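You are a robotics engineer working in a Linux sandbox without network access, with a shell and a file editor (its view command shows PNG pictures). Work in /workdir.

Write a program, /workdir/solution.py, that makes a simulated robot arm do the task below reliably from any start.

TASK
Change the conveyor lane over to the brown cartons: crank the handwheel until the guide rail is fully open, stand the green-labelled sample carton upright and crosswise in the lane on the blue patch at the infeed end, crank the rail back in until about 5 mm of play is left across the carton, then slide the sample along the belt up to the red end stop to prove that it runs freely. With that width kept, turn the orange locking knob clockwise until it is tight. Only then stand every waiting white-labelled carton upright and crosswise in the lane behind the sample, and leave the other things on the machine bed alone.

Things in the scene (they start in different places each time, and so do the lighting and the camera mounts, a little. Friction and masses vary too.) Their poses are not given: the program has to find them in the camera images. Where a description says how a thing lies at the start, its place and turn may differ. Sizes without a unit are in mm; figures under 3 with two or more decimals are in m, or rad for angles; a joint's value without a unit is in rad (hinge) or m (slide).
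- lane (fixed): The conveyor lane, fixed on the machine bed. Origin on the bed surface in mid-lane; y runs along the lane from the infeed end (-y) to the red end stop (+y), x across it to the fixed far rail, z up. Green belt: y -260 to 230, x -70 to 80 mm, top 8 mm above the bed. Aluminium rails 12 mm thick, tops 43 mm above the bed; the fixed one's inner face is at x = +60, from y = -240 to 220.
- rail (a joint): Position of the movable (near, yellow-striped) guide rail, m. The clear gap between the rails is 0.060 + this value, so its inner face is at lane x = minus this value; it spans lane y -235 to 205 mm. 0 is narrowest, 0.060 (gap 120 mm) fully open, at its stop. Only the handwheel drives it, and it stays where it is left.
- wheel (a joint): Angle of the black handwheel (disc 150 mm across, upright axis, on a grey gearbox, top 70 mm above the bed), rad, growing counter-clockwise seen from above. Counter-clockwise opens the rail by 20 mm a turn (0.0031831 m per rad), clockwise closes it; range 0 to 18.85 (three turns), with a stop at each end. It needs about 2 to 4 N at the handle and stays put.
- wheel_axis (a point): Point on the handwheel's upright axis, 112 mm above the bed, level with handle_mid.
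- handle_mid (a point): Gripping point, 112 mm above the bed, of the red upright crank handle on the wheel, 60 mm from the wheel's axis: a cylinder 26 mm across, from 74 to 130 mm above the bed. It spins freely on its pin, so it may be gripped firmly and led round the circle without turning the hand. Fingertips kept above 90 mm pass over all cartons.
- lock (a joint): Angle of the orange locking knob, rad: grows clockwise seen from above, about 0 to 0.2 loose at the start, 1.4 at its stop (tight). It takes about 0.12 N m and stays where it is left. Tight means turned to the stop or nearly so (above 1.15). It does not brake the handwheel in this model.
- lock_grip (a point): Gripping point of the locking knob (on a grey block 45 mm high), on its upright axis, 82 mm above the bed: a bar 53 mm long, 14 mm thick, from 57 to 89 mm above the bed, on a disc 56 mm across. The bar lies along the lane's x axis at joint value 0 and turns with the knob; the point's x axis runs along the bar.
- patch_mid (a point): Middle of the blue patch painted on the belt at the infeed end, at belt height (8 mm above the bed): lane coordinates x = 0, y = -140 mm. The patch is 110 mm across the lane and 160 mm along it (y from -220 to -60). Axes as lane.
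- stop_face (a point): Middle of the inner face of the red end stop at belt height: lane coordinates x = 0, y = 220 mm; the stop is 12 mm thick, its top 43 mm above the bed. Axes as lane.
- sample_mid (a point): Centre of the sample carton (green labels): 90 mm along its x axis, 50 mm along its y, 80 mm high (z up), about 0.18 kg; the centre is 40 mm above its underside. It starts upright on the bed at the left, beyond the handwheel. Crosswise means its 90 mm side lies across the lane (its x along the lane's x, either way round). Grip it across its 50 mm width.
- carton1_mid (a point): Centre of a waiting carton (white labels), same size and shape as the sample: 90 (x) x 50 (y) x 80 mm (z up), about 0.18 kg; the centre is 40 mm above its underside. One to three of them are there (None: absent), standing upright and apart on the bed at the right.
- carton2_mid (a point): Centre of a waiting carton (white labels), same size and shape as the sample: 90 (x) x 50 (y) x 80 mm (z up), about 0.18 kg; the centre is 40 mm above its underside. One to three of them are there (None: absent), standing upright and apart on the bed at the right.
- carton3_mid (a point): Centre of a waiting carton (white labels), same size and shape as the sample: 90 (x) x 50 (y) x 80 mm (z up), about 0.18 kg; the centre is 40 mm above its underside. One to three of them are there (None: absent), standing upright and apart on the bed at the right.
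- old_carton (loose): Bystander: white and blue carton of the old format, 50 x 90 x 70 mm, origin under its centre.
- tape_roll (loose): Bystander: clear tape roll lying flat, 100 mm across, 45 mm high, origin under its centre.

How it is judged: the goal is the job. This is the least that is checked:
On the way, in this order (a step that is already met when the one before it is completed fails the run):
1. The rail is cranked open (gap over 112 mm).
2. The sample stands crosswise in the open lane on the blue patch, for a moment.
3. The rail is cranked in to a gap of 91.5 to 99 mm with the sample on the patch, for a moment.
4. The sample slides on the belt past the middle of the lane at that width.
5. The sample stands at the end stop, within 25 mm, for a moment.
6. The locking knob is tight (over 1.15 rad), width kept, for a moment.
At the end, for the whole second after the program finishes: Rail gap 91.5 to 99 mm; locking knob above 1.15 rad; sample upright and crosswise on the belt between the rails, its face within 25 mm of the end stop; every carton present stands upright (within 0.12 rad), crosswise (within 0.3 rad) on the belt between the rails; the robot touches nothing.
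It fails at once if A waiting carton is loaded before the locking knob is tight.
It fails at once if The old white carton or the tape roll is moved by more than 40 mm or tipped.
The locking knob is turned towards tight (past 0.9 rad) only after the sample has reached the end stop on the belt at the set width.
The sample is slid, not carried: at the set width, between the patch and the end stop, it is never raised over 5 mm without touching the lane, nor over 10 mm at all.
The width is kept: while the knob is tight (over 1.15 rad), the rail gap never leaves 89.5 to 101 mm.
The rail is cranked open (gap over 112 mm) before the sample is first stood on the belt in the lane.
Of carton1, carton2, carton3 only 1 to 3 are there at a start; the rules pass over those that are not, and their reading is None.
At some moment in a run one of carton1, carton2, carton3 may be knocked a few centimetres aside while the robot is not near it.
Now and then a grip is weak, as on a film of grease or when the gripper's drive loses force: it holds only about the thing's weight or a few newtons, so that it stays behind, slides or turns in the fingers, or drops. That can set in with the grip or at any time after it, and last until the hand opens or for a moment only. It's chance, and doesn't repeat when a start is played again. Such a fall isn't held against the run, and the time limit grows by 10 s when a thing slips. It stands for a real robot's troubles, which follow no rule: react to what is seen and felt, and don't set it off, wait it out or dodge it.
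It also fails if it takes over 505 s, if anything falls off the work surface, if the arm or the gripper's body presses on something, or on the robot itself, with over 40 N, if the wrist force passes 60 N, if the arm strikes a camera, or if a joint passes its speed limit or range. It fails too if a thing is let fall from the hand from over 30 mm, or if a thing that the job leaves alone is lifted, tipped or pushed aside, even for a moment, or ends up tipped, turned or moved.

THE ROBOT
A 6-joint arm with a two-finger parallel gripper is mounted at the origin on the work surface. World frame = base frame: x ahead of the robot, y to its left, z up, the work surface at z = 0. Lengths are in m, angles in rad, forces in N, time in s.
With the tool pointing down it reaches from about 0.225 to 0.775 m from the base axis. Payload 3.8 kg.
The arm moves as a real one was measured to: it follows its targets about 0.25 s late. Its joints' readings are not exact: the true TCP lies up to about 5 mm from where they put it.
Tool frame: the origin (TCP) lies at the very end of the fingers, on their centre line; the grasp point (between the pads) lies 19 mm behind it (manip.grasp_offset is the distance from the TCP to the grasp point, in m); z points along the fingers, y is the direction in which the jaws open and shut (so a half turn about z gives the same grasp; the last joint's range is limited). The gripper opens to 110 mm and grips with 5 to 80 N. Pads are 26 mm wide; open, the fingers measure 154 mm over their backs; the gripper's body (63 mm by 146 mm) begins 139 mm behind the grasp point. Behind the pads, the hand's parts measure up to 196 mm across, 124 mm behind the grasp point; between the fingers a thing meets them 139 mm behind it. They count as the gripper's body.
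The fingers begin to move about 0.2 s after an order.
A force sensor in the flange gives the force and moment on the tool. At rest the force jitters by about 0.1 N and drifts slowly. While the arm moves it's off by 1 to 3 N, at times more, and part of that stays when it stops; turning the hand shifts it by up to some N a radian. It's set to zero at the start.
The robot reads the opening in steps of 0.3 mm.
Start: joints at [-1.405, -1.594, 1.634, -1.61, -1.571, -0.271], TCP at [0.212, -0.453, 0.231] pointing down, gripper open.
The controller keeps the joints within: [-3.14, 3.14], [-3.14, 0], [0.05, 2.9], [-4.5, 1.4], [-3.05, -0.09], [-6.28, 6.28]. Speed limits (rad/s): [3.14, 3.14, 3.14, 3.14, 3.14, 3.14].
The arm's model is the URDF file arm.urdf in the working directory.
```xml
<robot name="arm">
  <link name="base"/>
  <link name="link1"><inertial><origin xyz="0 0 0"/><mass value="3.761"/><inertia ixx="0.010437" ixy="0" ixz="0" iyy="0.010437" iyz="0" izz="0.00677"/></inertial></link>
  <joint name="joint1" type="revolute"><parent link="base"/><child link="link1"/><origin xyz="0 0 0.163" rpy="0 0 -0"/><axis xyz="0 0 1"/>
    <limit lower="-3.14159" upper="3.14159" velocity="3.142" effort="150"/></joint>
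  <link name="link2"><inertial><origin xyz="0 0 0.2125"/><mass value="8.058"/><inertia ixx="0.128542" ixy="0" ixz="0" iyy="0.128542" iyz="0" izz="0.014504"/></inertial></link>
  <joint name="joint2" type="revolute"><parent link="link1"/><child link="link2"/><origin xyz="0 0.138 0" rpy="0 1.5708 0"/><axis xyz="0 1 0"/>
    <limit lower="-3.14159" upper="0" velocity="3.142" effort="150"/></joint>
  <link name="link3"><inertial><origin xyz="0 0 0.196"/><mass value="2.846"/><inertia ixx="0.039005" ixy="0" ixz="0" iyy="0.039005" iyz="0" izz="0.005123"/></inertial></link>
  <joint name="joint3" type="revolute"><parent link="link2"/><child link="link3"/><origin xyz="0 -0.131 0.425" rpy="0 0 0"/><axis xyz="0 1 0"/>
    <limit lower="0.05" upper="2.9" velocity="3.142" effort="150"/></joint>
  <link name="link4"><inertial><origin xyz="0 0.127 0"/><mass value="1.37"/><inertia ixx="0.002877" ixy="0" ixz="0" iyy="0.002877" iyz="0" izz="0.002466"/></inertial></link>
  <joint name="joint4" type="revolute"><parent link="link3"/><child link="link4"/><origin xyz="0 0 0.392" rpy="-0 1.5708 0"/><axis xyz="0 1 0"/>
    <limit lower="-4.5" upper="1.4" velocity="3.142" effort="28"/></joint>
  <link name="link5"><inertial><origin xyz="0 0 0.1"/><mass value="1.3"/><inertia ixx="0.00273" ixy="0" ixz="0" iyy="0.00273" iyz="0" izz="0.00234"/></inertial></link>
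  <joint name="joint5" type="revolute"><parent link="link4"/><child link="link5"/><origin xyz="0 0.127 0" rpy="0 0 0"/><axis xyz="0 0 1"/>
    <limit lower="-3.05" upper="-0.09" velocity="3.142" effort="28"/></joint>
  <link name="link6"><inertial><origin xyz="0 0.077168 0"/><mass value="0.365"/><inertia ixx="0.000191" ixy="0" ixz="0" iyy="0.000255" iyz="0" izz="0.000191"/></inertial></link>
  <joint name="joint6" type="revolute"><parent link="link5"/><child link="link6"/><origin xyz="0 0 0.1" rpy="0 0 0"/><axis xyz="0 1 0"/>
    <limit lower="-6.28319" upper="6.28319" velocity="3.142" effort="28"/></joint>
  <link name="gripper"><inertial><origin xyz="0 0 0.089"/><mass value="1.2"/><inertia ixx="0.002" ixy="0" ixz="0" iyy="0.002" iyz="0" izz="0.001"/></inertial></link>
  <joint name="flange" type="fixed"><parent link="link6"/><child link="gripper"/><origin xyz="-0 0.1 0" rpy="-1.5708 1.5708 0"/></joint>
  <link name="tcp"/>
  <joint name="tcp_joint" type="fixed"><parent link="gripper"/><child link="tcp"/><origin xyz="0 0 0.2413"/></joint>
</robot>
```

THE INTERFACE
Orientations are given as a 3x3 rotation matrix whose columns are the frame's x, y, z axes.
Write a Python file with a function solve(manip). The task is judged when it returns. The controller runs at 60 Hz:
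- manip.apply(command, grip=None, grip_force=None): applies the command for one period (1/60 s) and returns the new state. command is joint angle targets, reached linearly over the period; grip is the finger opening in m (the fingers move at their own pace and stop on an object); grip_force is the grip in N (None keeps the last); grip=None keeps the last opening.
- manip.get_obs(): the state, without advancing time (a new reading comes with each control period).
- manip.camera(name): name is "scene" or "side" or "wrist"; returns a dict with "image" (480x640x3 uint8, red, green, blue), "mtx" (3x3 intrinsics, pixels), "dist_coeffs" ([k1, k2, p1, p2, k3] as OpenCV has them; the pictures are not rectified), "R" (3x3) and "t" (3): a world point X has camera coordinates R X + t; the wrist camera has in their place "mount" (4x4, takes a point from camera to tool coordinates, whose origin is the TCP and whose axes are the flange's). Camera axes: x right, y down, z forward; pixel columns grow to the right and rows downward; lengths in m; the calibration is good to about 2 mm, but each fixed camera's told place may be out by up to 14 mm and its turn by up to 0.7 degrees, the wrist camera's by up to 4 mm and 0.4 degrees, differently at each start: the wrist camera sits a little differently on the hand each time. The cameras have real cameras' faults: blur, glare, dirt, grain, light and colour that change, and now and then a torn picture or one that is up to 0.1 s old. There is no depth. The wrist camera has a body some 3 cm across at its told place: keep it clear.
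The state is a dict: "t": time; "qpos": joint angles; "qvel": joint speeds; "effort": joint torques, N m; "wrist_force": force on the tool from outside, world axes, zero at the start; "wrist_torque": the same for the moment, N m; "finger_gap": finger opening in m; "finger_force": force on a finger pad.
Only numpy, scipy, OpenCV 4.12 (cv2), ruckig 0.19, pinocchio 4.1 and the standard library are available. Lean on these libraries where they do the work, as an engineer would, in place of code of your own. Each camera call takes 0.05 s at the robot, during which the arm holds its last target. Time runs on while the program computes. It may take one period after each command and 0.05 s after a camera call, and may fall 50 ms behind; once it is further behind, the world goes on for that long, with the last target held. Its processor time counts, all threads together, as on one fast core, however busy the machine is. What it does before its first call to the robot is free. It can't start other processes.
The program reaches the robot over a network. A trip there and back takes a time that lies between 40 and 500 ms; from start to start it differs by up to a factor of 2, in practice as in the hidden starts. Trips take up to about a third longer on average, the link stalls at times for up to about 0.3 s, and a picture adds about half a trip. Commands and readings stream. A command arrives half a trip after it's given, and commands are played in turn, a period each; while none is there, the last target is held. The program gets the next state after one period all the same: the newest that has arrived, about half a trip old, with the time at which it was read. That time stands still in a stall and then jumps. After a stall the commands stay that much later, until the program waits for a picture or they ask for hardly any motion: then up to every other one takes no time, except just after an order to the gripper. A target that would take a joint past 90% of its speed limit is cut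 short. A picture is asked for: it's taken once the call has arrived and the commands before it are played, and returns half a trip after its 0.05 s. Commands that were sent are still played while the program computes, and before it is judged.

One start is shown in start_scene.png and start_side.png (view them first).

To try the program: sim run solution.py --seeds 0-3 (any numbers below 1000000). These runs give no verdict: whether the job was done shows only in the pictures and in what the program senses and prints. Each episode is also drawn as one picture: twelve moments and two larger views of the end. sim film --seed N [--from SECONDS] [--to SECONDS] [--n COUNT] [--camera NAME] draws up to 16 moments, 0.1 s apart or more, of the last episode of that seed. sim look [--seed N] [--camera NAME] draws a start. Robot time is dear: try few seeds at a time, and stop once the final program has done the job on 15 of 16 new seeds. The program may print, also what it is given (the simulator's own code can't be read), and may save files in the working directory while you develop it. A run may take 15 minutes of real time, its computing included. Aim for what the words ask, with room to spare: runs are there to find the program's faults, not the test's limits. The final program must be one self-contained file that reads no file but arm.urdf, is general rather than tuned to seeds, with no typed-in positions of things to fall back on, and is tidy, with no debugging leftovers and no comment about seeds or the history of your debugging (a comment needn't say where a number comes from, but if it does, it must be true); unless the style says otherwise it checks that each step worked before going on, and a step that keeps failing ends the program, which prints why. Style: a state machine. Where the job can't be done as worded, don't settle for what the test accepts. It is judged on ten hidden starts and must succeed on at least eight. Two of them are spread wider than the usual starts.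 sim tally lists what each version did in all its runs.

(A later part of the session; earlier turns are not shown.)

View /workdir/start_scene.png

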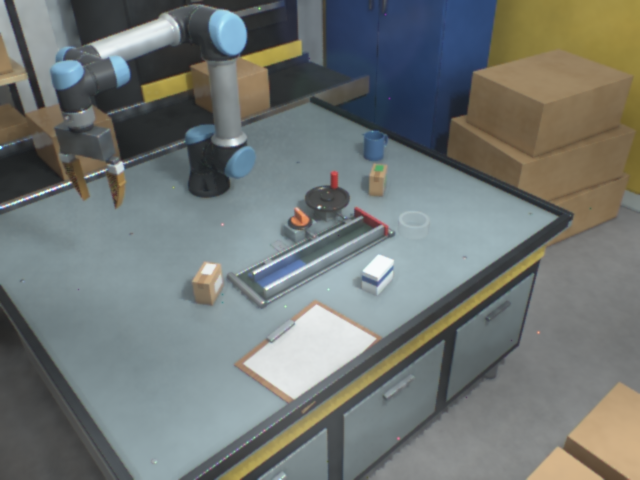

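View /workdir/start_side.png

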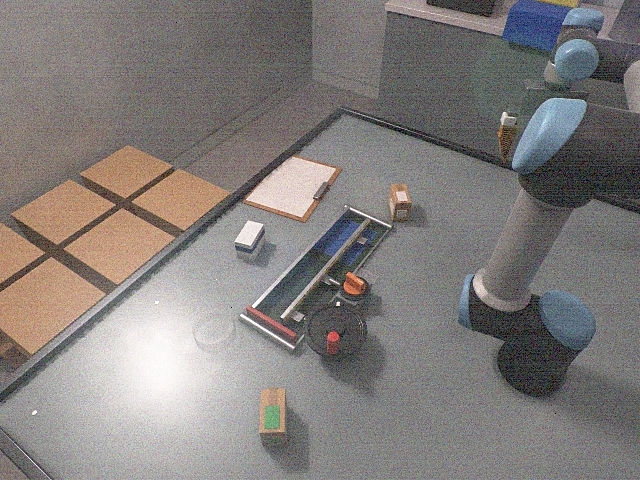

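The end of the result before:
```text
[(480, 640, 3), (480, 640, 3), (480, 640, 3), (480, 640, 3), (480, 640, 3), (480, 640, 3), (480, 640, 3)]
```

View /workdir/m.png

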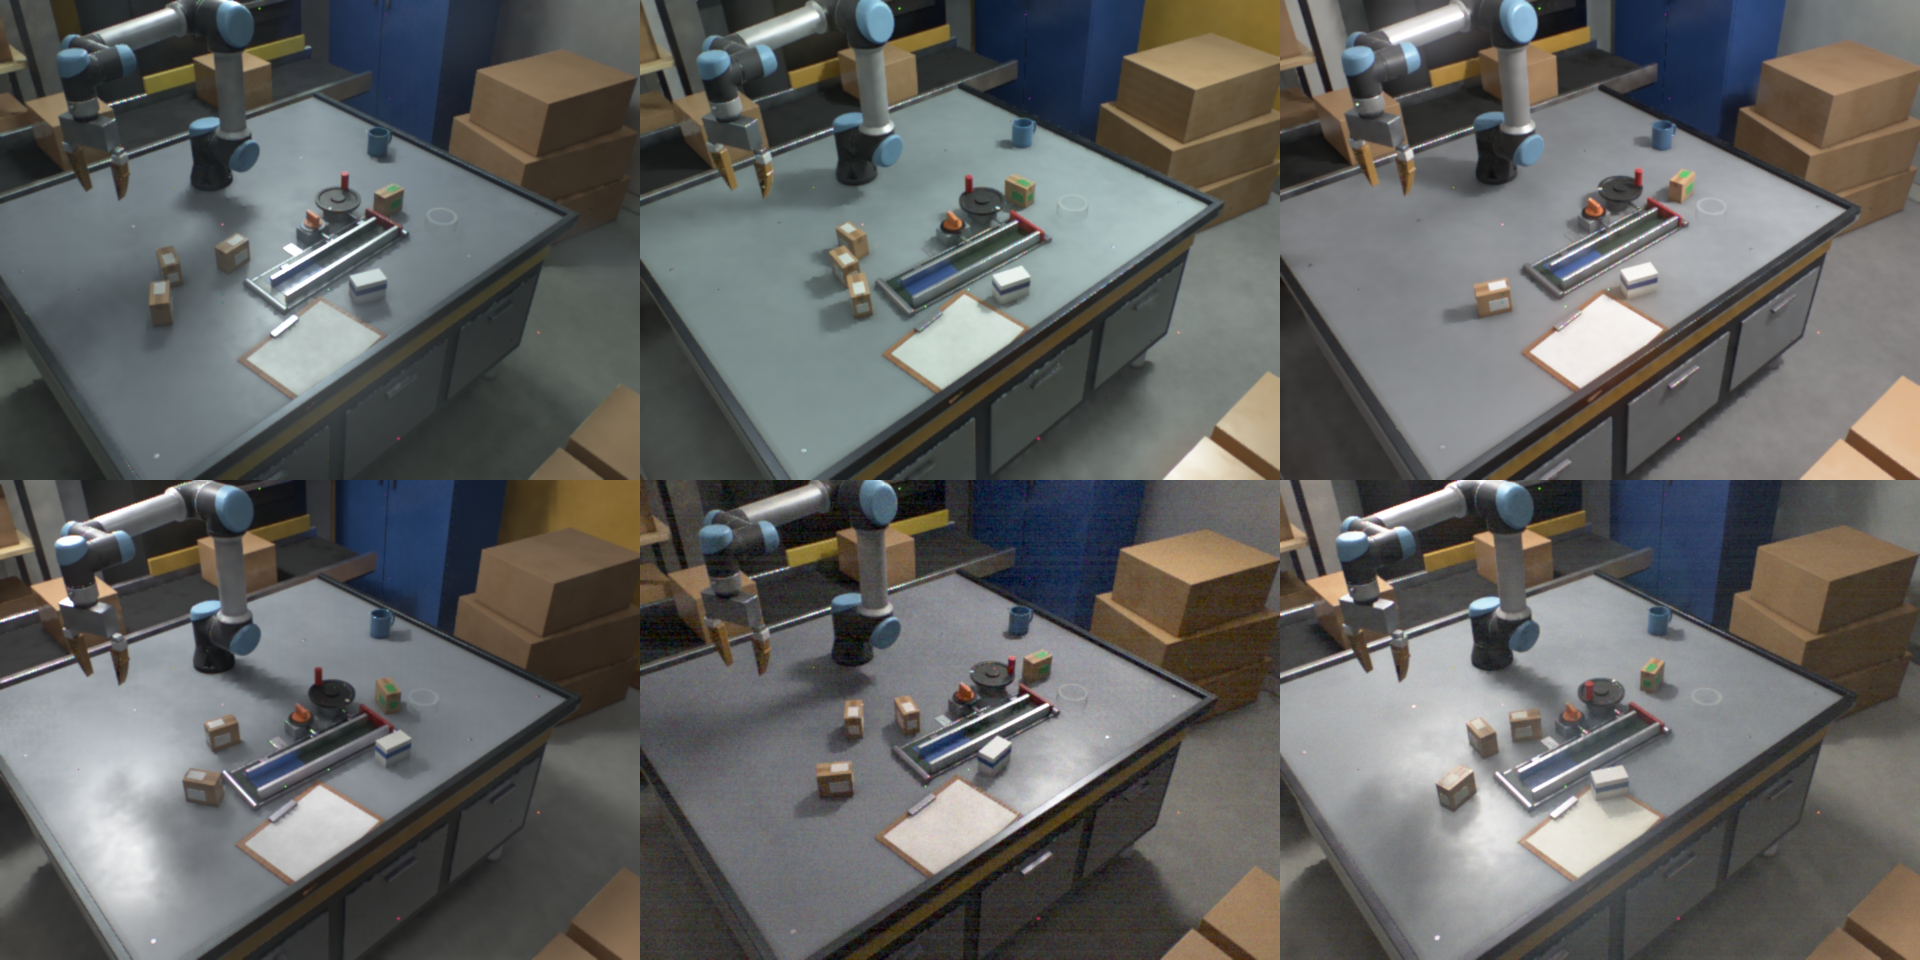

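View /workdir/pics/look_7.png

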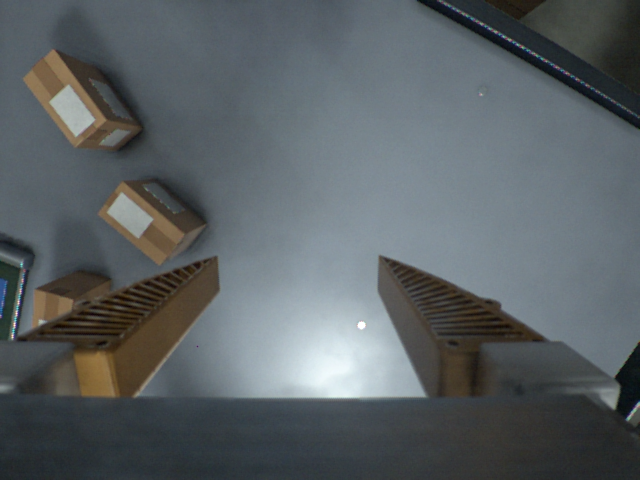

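```bash
cd /workdir; mkdir -p dev data; cat > dev/probe0.py <<'E'
import numpy as np, pickle, pinocchio as pin
np.set_printoptions(precision=4,suppress=True)
def solve(manip):
    print([a for a in dir(manip) if not a.startswith('_')], manip.grasp_offset)
    o=manip.get_obs(); print(o)
    m=pin.buildModelFromUrdf('arm.urdf'); d=m.createData()
    pin.framesForwardKinematics(m,d,np.array(o['qpos'])); print(d.oMf[m.getFrameId('tcp')])
    out={}
    for n in ('scene','side','wrist'):
        c=manip.camera(n); out[n]=c
        print(n,{k:v for k,v in c.items() if k!='image'}, manip.get_obs()['t'])
    pickle.dump(out,open('data/p0.pkl','wb'))
E
time sim run dev/probe0.py --seeds 1; ls data pics
```

```text
seed 1: ran (3.28 s)
  peaks (forces smoothed over 0.04 s; joint_speed as a share of its limit): {'wrist_N': 0.03, 'joint_speed': 0.0}
  printed:
    ['PlanningError', 'apply', 'camera', 'get_obs', 'grasp_offset'] 0.0189
    {'t': 0.0, 'qpos': array([-1.4053, -1.5943,  1.6338, -1.6103, -1.5708, -0.2713]), 'qvel': array([-0.0003,  0.0002, -0.0009, -0.0002,  0.0014,  0.0012]), 'effort': array([  0.0061, -23.7965, -24.5461,  -2.8089,   0.0095,   0.0066]), 'wrist_force': array([0., 0., 0.]), 'wrist_torque': array([0.0086, 0.0057, 0.0032]), 'finger_force': 0.0, 'finger_gap': 0.110416}
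      R =
      -0.423035    0.906113 -8.9982e-07
       0.906113    0.423035 4.57177e-06
    4.52319e-06 1.11868e-06          -1
      p = 0.211528 -0.45305 0.231099
    
    scene {'mtx': array([[605.6667,   0.    , 320.26  ],
           [  0.    , 605.1067, 234.06  ],
           [  0.    ,   0.    ,   1.    ]]), 'dist_coeffs': array([0., 0., 0., 0., 0.]), 'R': array([[ 0.6527,  0.7575,  0.0114],
           [ 0.4509, -0.3763, -0.8094],
           [-0.6088,  0.5334, -0.5872]]), 't': array([-0.394 , -0.2011,  2.1793])} 0.4583
    side {'mtx': array([[432.1133,   0.    , 324.1533],
           [  0.    , 431.5667, 239.7867],
           [  0.    ,   0.    ,   1.    ]]), 'dist_coeffs': array([-0.0562,  0.0644,  0.0006,  0.0008, -0.0208]), 'R': array([[-0.8617, -0.5072, -0.0118],
           [-0.3611,  0.6294, -0.6881],
           [ 0.3565, -0.5887, -0.7255]]), 't': array([0.5131, 0.2807, 1.0166])} 1.0667
    wrist {'mtx': array([[333.7333,   0.    , 319.5   ],
           [  0.    , 338.4667, 239.5   ],
           [  0.    ,   0.    ,   1.    ]]), 'dist_coeffs': array([-0.0428, -0.001 ,  0.    ,  0.    ,  0.    ]), 'mount': array([[ 0.    ,  0.9781,  0.2083, -0.069 ],
           [-1.    , -0.0002,  0.0008, -0.0123],
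           [ 0.0008, -0.2083,  0.9781, -0.2224],
           [ 0.    ,  0.    ,  0.    ,  1.    ]])} 1.7917
1 run
data:
p0.pkl

pics:
look_1.png
look_2.png
look_3.png
look_4.png
look_5.png
look_6.png
look_7.png

real	0m1.925s
user	0m0.021s
sys	0m0.000s
```

```bash
cd /workdir; cat > dev/bp.py <<'E'
import numpy as np,pickle,cv2
d=pickle.load(open('data/p0.pkl','rb'))
c=d['scene']
def bp(u,v,z):
    r=c['R'].T@np.linalg.solve(c['mtx'],[u,v,1]); o=-c['R'].T@c['t']
    return (o+r*(z-o[2])/r[2]).round(3)
for n,p in dict(wheel=(338,198,.07),knob=(313,218,.08),stop=(379,217,.04),patch=(295,268,.01),sample=(389,192,.08),c1=(232,243,.08),c2=(168,255,.08),c3=(160,290,.08),old=(367,278,.07),tape=(442,215,.04),mug=(378,135,.09),clip=(312,340,0),clip2=(320,298,0)).items(): print(n,bp(*p))
for n in ('scene','side'): print(-d[n]['R'].T@d[n]['t'])
E
python3 dev/bp.py
```

```text
wheel [0.471 0.189 0.07 ]
knob [0.518 0.044 0.08 ]
stop [0.603 0.246 0.04 ]
patch [ 0.602 -0.096  0.01 ]
sample [0.562 0.33  0.08 ]
c1 [ 0.466 -0.216  0.08 ]
c2 [ 0.399 -0.384  0.08 ]
c3 [ 0.516 -0.473  0.08 ]
old [ 0.818 -0.02   0.07 ]
tape [0.724 0.409 0.04 ]
mug [0.264 0.577 0.09 ]
clip [ 0.846 -0.236  0.   ]
clip2 [ 0.739 -0.117  0.   ]
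[ 1.67463058 -0.93971388  1.12138257]
[0.18117201 0.68211159 0.93674384]
```

```bash
cd /workdir; cat > dev/probe1.py <<'E'
import numpy as np, pickle, pinocchio as pin, time, os
np.set_printoptions(precision=4,suppress=True)
M=pin.buildModelFromUrdf('arm.urdf'); D=M.createData(); F=M.getFrameId('tcp')
def fk(q):
    pin.framesForwardKinematics(M,D,np.array(q)); return D.oMf[F].homogeneous.copy()
def pose(p,yaw):
    c,s=np.cos(yaw),np.sin(yaw); return pin.SE3(np.array([[c,s,0],[s,-c,0],[0,0,-1.]]),np.array(p,float))
def ik(T,q):
    q=q.copy()
    for i in range(20):
        pin.framesForwardKinematics(M,D,q); e=pin.log6(D.oMf[F].actInv(T)).vector
        if np.abs(e).max()<1e-6: break
        q+=np.linalg.solve(pin.computeFrameJacobian(M,D,q,F),e)
    return q
def solve(manip):
    q=manip.get_obs()['qpos'].copy(); T=fk(q); cur=np.array([*T[:3,3],np.arctan2(T[1,0],T[0,0])])
    log=[];shots=[]
    def move(g,dur,grip=None):
        nonlocal q,cur
        n=int(dur*60); g=np.array(g,float)
        for i in range(1,n+1):
            s=i/n; s=s**3*(10-15*s+6*s*s); x=cur+(g-cur)*s
            q=ik(pose(x[:3],x[3]),q); o=manip.apply(q,grip); log.append((q.copy(),o))
        cur=g
        for i in range(50): o=manip.apply(q); log.append((q.copy(),o))
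    def shot(n='wrist'):
        c=manip.camera(n); o=manip.apply(q); c['q']=o['qpos']; c['qc']=q.copy(); c['name']=n; c['t_']=o['t']; c['gap']=o['finger_gap']; shots.append(c)
    shot('scene');shot('side');shot()
    P=np.pi
    for g in [(.42,-.33,.30,P),(.42,-.33,.15,P),(.52,-.12,.16,P),(.53,0,.33,P),(.53,.12,.17,P),(.47,.33,.17,P),(.5,.1,.2,P/2),(.6,0.05,.2,0),(.6,-.1,.13,0)]:
        move(g,2.); shot(); shot()
    move(cur,.5,0.05);shot()
    move(cur,.5,0.0);shot()
    k=len([f for f in os.listdir('data') if f.startswith('p1_')])
    pickle.dump((shots,log),open(f'data/p1_{k}.pkl','wb'))
E
for s in 1 2 5; do sim run dev/probe1.py --seeds $s; done; ls data pics
cat > dev/mont.py <<'E'
import sys,pickle,cv2,numpy as np
def mont(ims,cols=3,out='m.png'):
    ims=list(ims)
    while len(ims)%cols: ims.append(np.zeros_like(ims[0]))
    cv2.imwrite(out,np.vstack([np.hstack(ims[i:i+cols]) for i in range(0,len(ims),cols)])[...,::-1])
E
python3 -c "
import sys;sys.path.insert(0,'dev')
from mont import *
for k in range(3):
  s,l=pickle.load(open(f'data/p1_{k}.pkl','rb'))
  mont([c['image'] for c in s[3:21:2]],3,f'm{k}.png')
"
```

View /workdir/m0.png

View /workdir/m1.png

View /workdir/m2.png

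```text
seed 1: ran (45.38 s)
  peaks (forces smoothed over 0.04 s; joint_speed as a share of its limit): {'wrist_N': 0.62, 'joint_speed': 0.43}
seed 1 drawn, picture: /workdir/pics/film_2_1.png
1 run
seed 2: ran (49.77 s, 0.06 s of it while the program computed)
  peaks (forces smoothed over 0.04 s; joint_speed as a share of its limit): {'wrist_N': 0.87, 'joint_speed': 0.42}
seed 2 drawn, picture: /workdir/pics/film_3_2.png
1 run
seed 5: ran (48.47 s, 0.05 s of it while the program computed)
  peaks (forces smoothed over 0.04 s; joint_speed as a share of its limit): {'wrist_N': 0.64, 'joint_speed': 0.43}
seed 5 drawn, picture: /workdir/pics/film_4_5.png
1 run
data:
p0.pkl
p1_0.pkl
p1_1.pkl
p1_2.pkl

pics:
film_2_1.png
film_3_2.png
film_4_5.png
look_1.png
look_2.png
look_3.png
look_4.png
look_5.png
look_6.png
look_7.png
```

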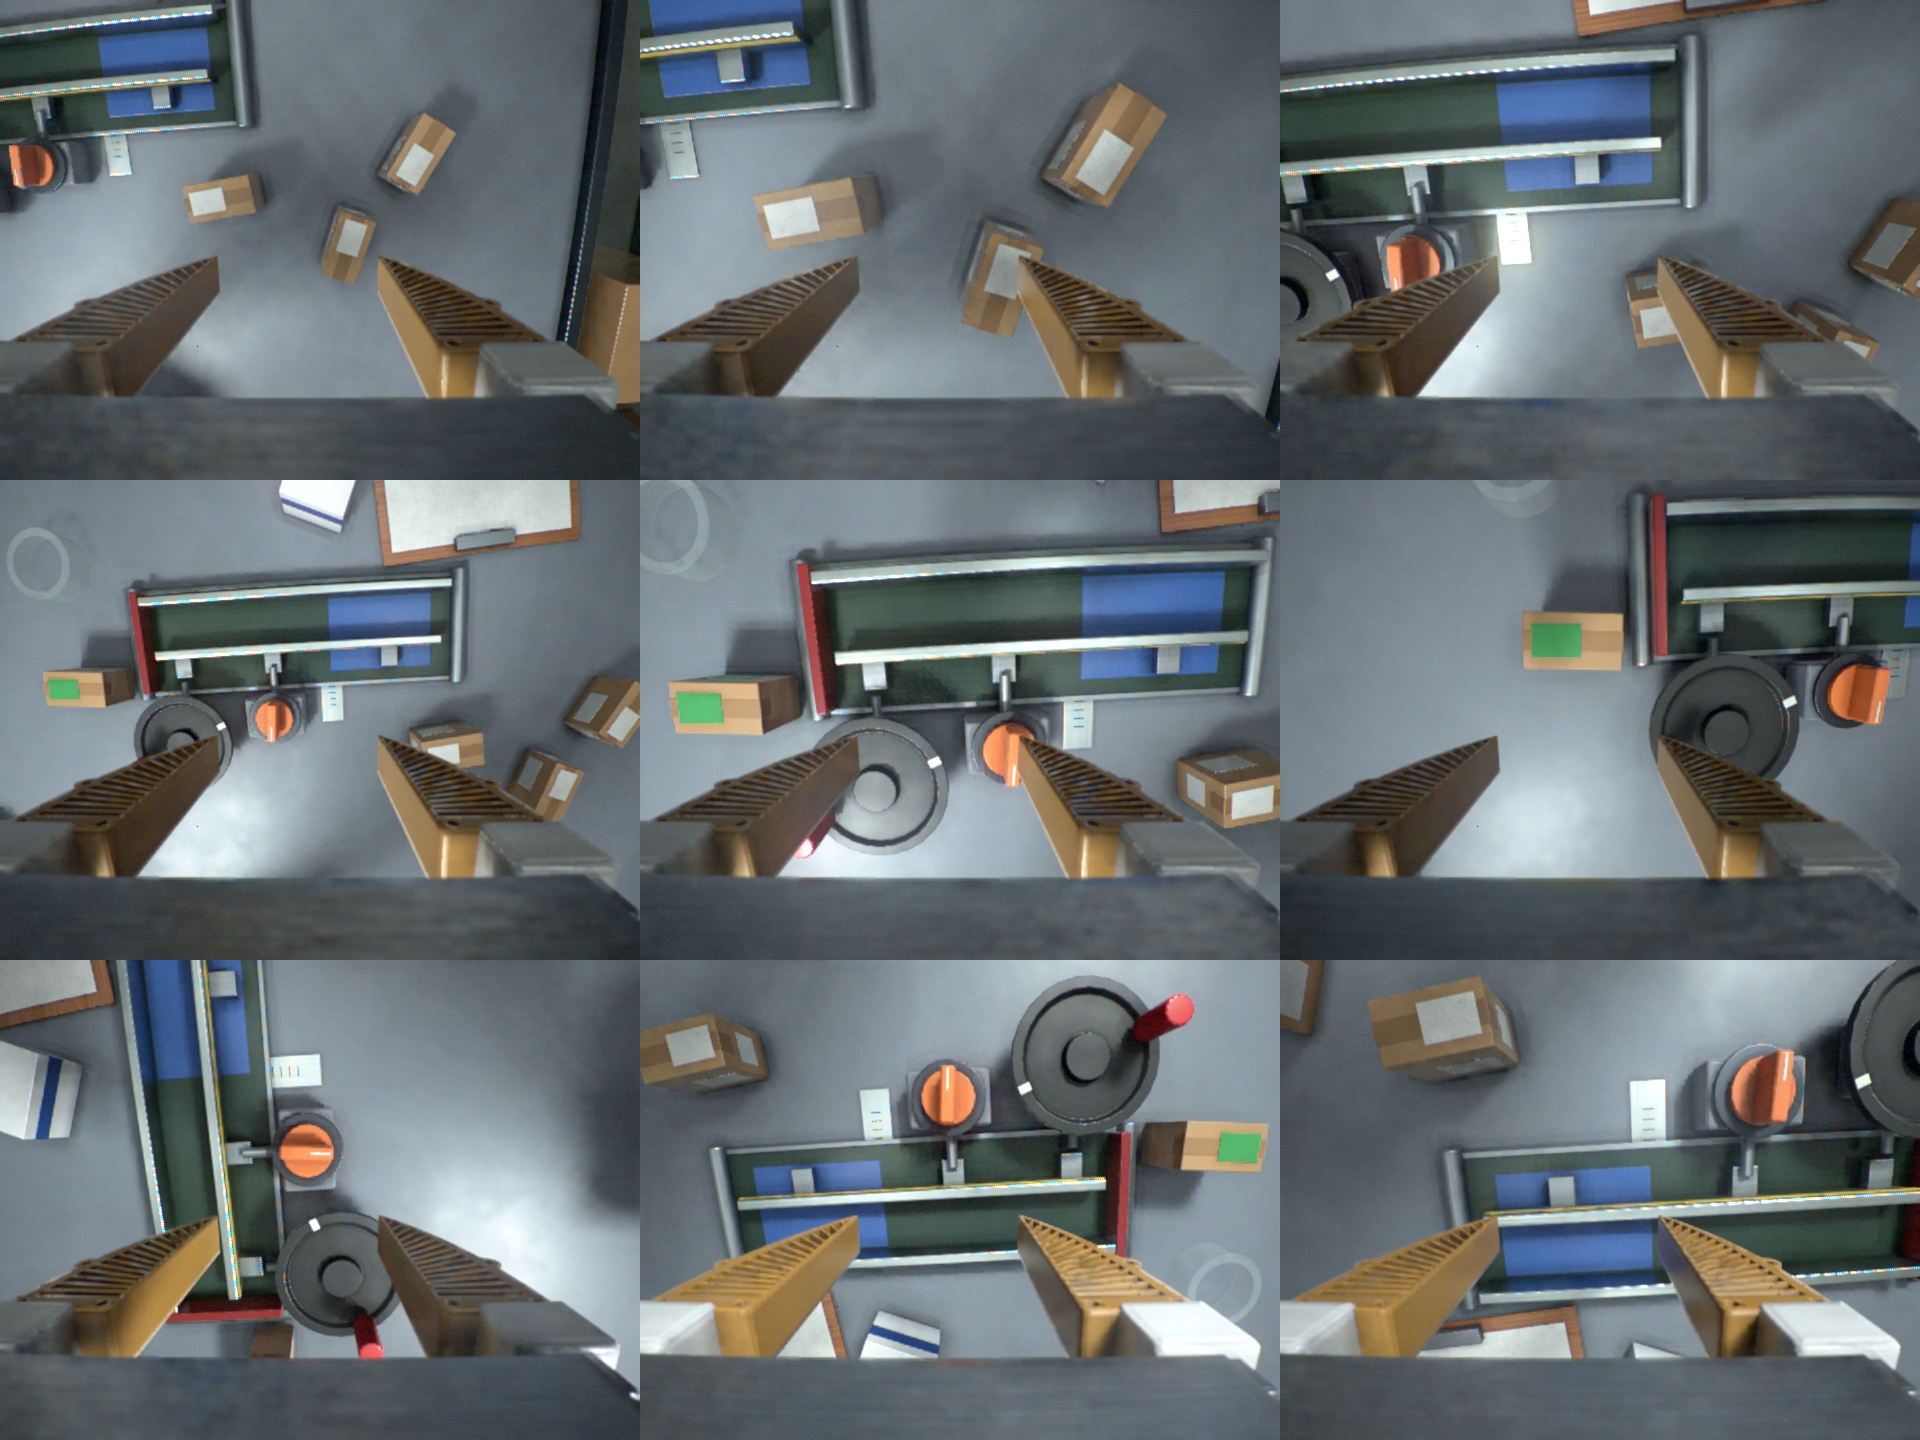

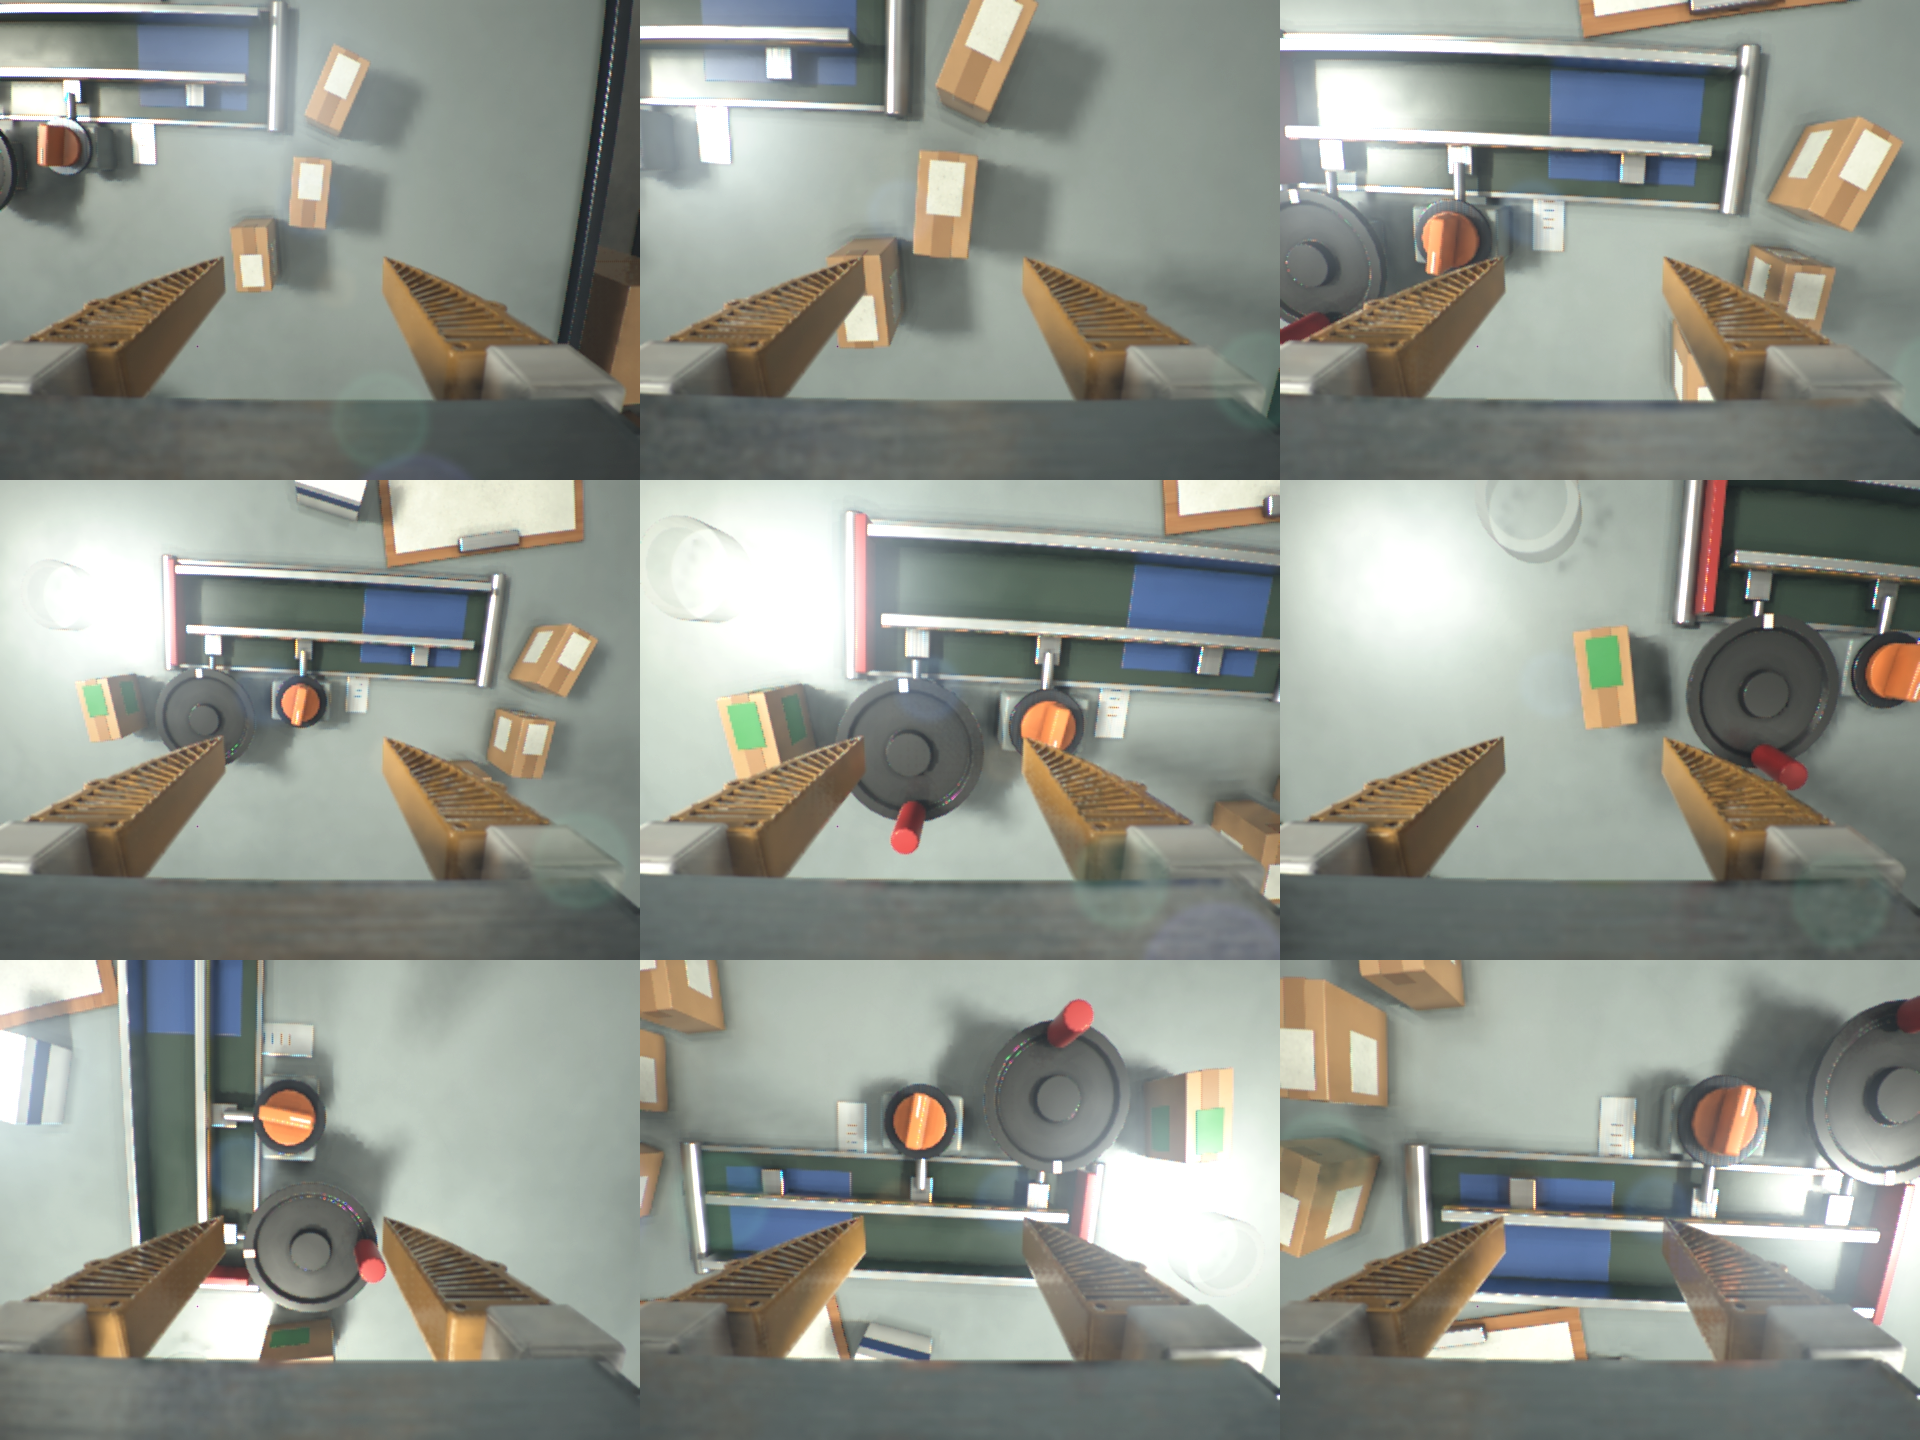

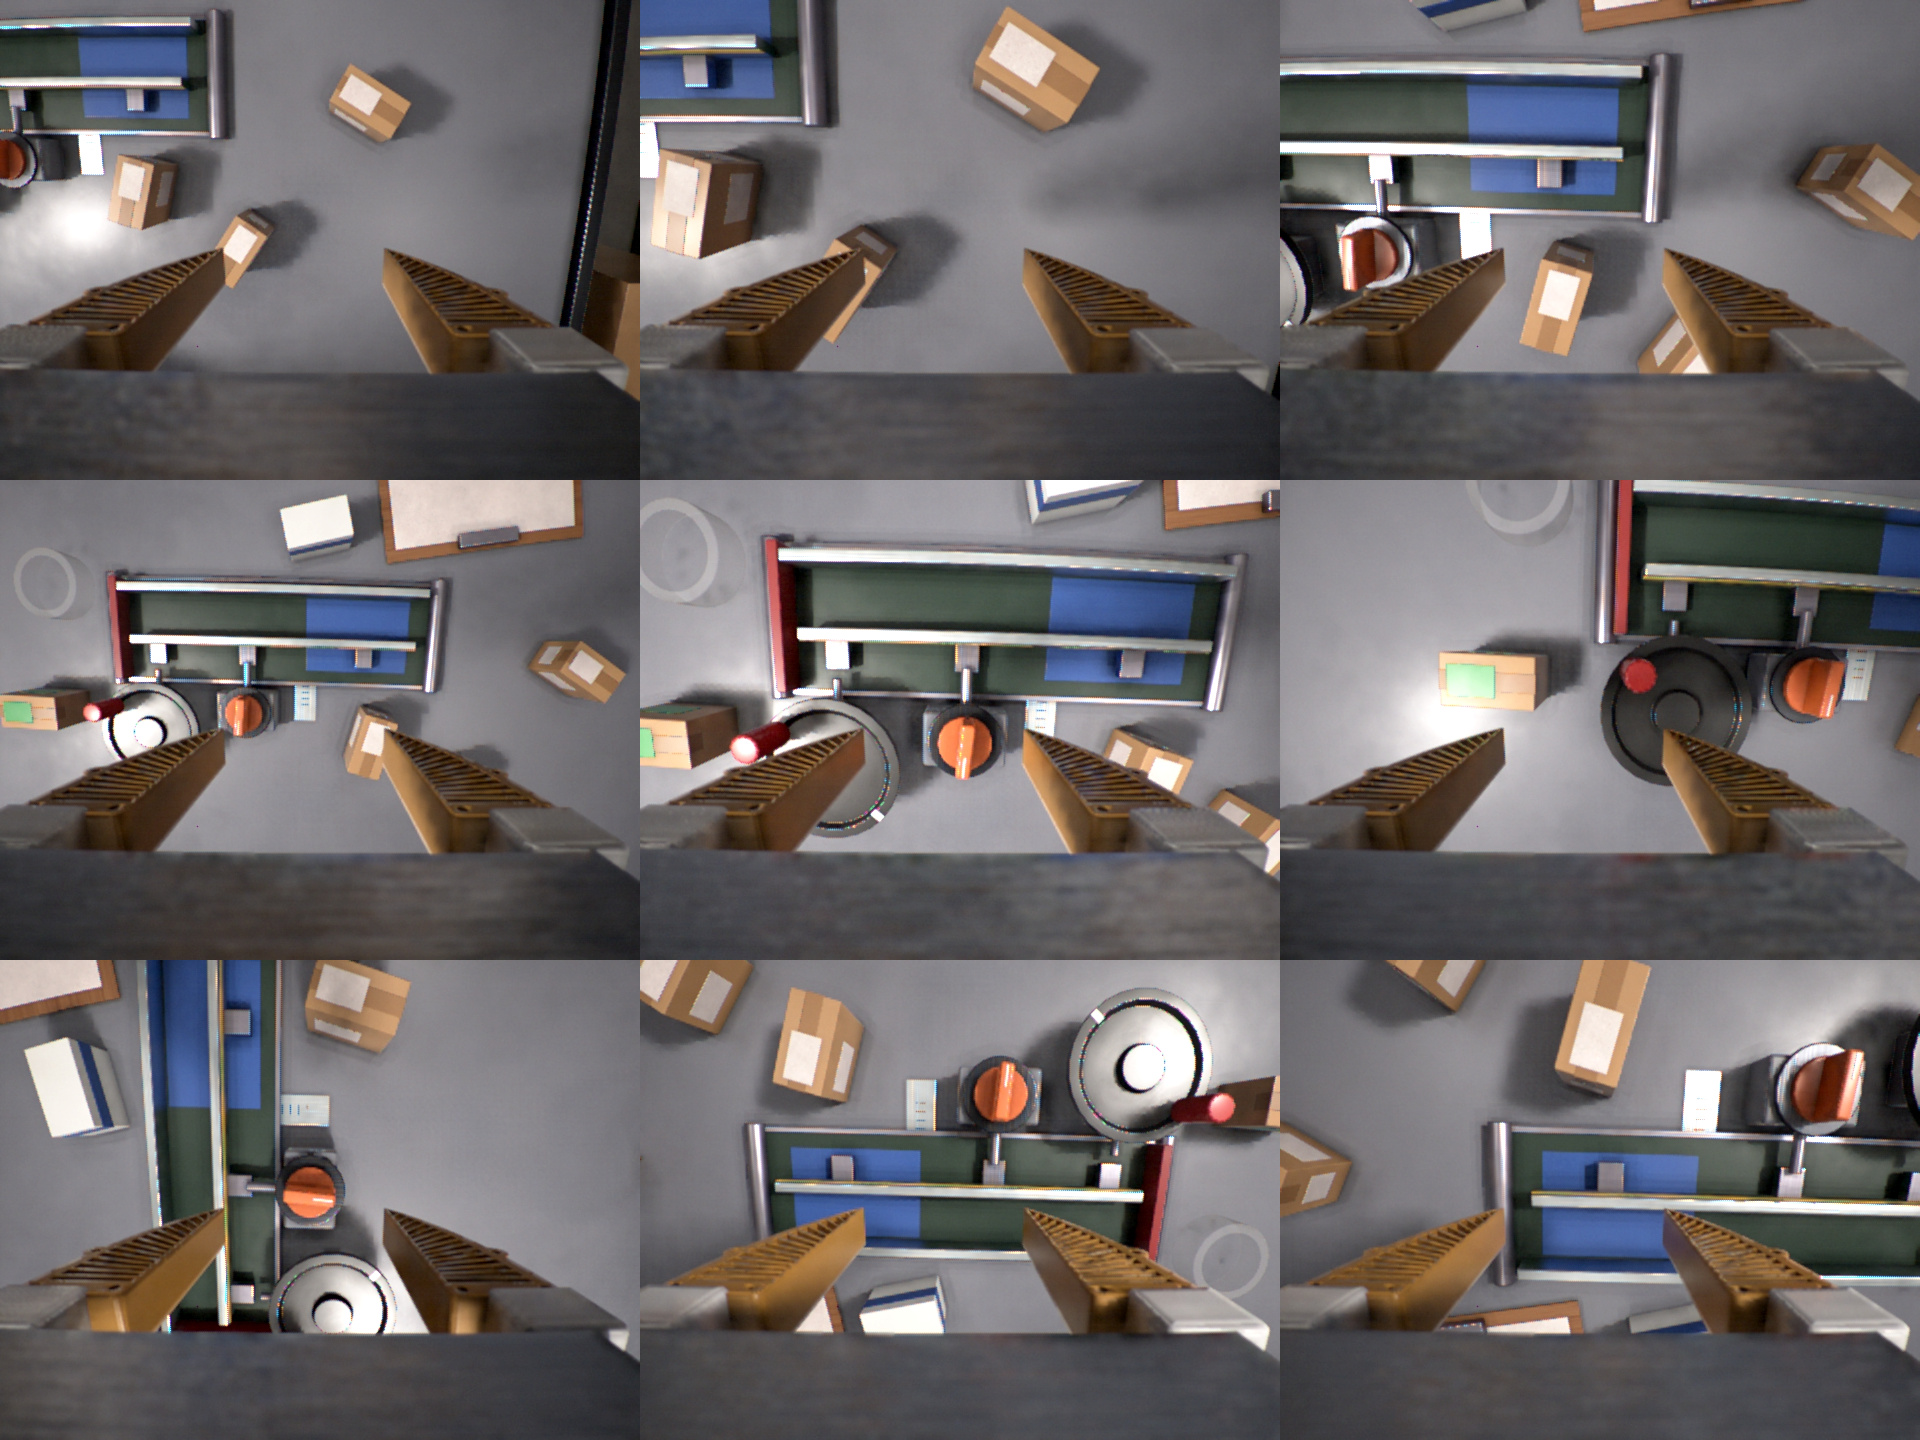

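```bash
cd /workdir; cat > dev/a1.py <<'E'
import sys;sys.path.insert(0,'dev')
from mont import *
from probe1 import fk
np.set_printoptions(precision=4,suppress=True,linewidth=200)
ims=[]
for k in range(3):
  s,l=pickle.load(open(f'data/p1_{k}.pkl','rb'))
  c=s[3];print(c['mount'],c['mtx'],c['dist_coeffs'])
  Mi=np.linalg.inv(c['mount'])
  for c in (s[5],s[-2],s[-1]):
    g=c['gap']/2
    P=np.array([[x,y,0,1] for x in(-.013,.013) for y in (-g,g)])@Mi.T
    uv=cv2.projectPoints(P[:,:3].copy(),np.zeros(3),np.zeros(3),c['mtx'],c['dist_coeffs'])[0][:,0]
    im=cv2.resize(c['image'][220:340,190:410],None,fx=3,fy=3,interpolation=cv2.INTER_CUBIC)
    for u in uv: cv2.circle(im,tuple(((u-[190,220]+.5)*3-.5).round().astype(int)),2,(0,255,0),-1)
    ims.append(im); print(c['gap'])
  print([ (fk(c['q'])[:3,3]-fk(c['qc'])[:3,3]).round(5)*1000 for c in s[3:21:2]])
  print(np.diff([c['t_'] for c in s]))
  f=np.array([o['wrist_force'] for q,o in l]); print(f[169::170], np.abs(f).max(0))
  qc=np.array([q for q,o in l]);qm=np.array([o['qpos'] for q,o in l])
  print([ (d,np.abs(qc[:-d]-qm[d:]).mean().round(4)) for d in range(15,50,3)])
mont(ims,3)
E
python3 dev/a1.py
```

View /workdir/m.png

```text
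[[ 0.      0.9781  0.2083 -0.069 ]
 [-1.     -0.0002  0.0008 -0.0123]
 [ 0.0008 -0.2083  0.9781 -0.2224]
 [ 0.      0.      0.      1.    ]] [[333.7333   0.     319.5   ]
 [  0.     338.4667 239.5   ]
 [  0.       0.       1.    ]] [-0.0428 -0.001   0.      0.      0.    ]
0.110416
0.050116
0.000536
[array([ 0.  ,  0.01, -0.01]), array([-0.,  0., -0.]), array([0.  , 0.01, 0.01]), array([-0., -0.,  0.]), array([-0.  ,  0.01, -0.01]), array([ 0.  ,  0.01, -0.  ]), array([-0.  ,  0.  , -0.01]), array([ 0.  , -0.01, -0.01]), array([-0.  ,  0.01,  0.  ])]
[0.6333 0.7334 3.525  0.6583 3.5333 0.7084 3.5666 0.675  3.5    0.7084 3.4916 0.6917 3.5333 0.675  3.5    0.675  3.5    0.675  3.5167 0.6667 2.     2.025 ]
[[ 1.6232  5.442  -0.2429]
 [ 1.8489  6.0772  0.6133]
 [ 2.2674  5.6657  0.1999]
 [ 2.0856  6.1656 -0.5745]
 [ 2.3677  5.995   0.6426]
 [ 3.0098  6.0487  0.1303]
 [-2.0912 -0.1366 -0.1209]
 [-8.7508  3.1493  0.1973]
 [-7.7744  3.8843  0.361 ]] [9.9462 7.5776 2.2463]
[(15, np.float64(0.0311)), (18, np.float64(0.0276)), (21, np.float64(0.0241)), (24, np.float64(0.0206)), (27, np.float64(0.017)), (30, np.float64(0.0134)), (33, np.float64(0.0098)), (36, np.float64(0.0063)), (39, np.float64(0.003)), (42, np.float64(0.0022)), (45, np.float64(0.0049)), (48, np.float64(0.0084))]
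[[ 0.      0.9781  0.2083 -0.069 ]
 [-1.     -0.0002  0.0008 -0.0123]
 [ 0.0008 -0.2083  0.9781 -0.2224]
 [ 0.      0.      0.      1.    ]] [[333.7333   0.     319.5   ]
 [  0.     338.4667 239.5   ]
 [  0.       0.       1.    ]] [-0.0428 -0.001   0.      0.      0.    ]
0.110416
0.050116
0.000536
[array([-0.,  0.,  0.]), array([ 0.  , -0.01,  0.  ]), array([ 0.01, -0.01,  0.01]), array([ 0.  , -0.  ,  0.01]), array([-0.  ,  0.01, -0.01]), array([ 0.  , -0.01,  0.  ]), array([0.  , 0.01, 0.  ]), array([-0.  , -0.01,  0.01]), array([ 0.  ,  0.01, -0.  ])]
[0.85   0.8334 3.6916 0.9334 3.65   0.8416 3.6167 0.9167 3.8083 0.95   3.65   0.7583 3.7917 0.9    3.725  0.8583 3.7    0.9    3.775  0.8417 2.1833 2.1667]
[[-0.8604  1.5361 -0.5205]
 [-0.5925  1.8446  0.4973]
 [-0.2055  1.6126 -0.6023]
 [ 0.1933  1.718  -0.1648]
 [-0.612   1.1249  0.3714]
 [ 0.3637  1.9143 -0.3199]
 [-0.673  -0.7804  0.2242]
 [-3.2833 -0.1286 -0.5549]
 [-4.0005 -0.3856 -0.2478]] [5.2696 3.3845 2.0384]
[(15, np.float64(0.0423)), (18, np.float64(0.0388)), (21, np.float64(0.0353)), (24, np.float64(0.0318)), (27, np.float64(0.0282)), (30, np.float64(0.0247)), (33, np.float64(0.0211)), (36, np.float64(0.0176)), (39, np.float64(0.014)), (42, np.float64(0.0104)), (45, np.float64(0.0069)), (48, np.float64(0.0045))]
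[[ 0.      0.9781  0.2083 -0.069 ]
 [-1.     -0.0002  0.0008 -0.0123]
 [ 0.0008 -0.2083  0.9781 -0.2224]
 [ 0.      0.      0.      1.    ]] [[333.7333   0.     319.5   ]
 [  0.     338.4667 239.5   ]
 [  0.       0.       1.    ]] [-0.0428 -0.001   0.      0.      0.    ]
0.110416
0.050116
0.000536
[array([ 0.  ,  0.01, -0.  ]), array([ 0.01,  0.01, -0.  ]), array([ 0.  , -0.01,  0.01]), array([ 0., -0., -0.]), array([-0.,  0.,  0.]), array([0.01, 0.01, 0.01]), array([-0.,  0.,  0.]), array([ 0.  ,  0.01, -0.  ]), array([ 0.01, -0.  ,  0.01])]
[0.8    0.7583 3.6667 0.8166 3.65   0.7667 3.7083 0.7917 3.6333 0.8584 3.65   0.8083 3.6083 0.85   3.7    0.7834 3.6083 0.9833 3.6    0.825  2.1167 2.15  ]
[[-2.7087 -2.6495  0.0612]
 [-1.8086 -3.3984  0.8665]
 [-1.5279 -3.553  -0.6495]
 [-2.1955 -3.0706 -0.036 ]
 [-2.0618 -2.8789  0.2423]
 [-2.4005 -3.5367  0.0871]
 [ 1.3396  0.0597  0.1067]
 [ 4.6671 -3.3319  0.023 ]
 [ 4.3416 -3.5834  0.759 ]] [6.1101 5.0228 2.1867]
[(15, np.float64(0.0385)), (18, np.float64(0.035)), (21, np.float64(0.0315)), (24, np.float64(0.028)), (27, np.float64(0.0244)), (30, np.float64(0.0209)), (33, np.float64(0.0173)), (36, np.float64(0.0137)), (39, np.float64(0.0101)), (42, np.float64(0.0066)), (45, np.float64(0.0034)), (48, np.float64(0.0026))]
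```

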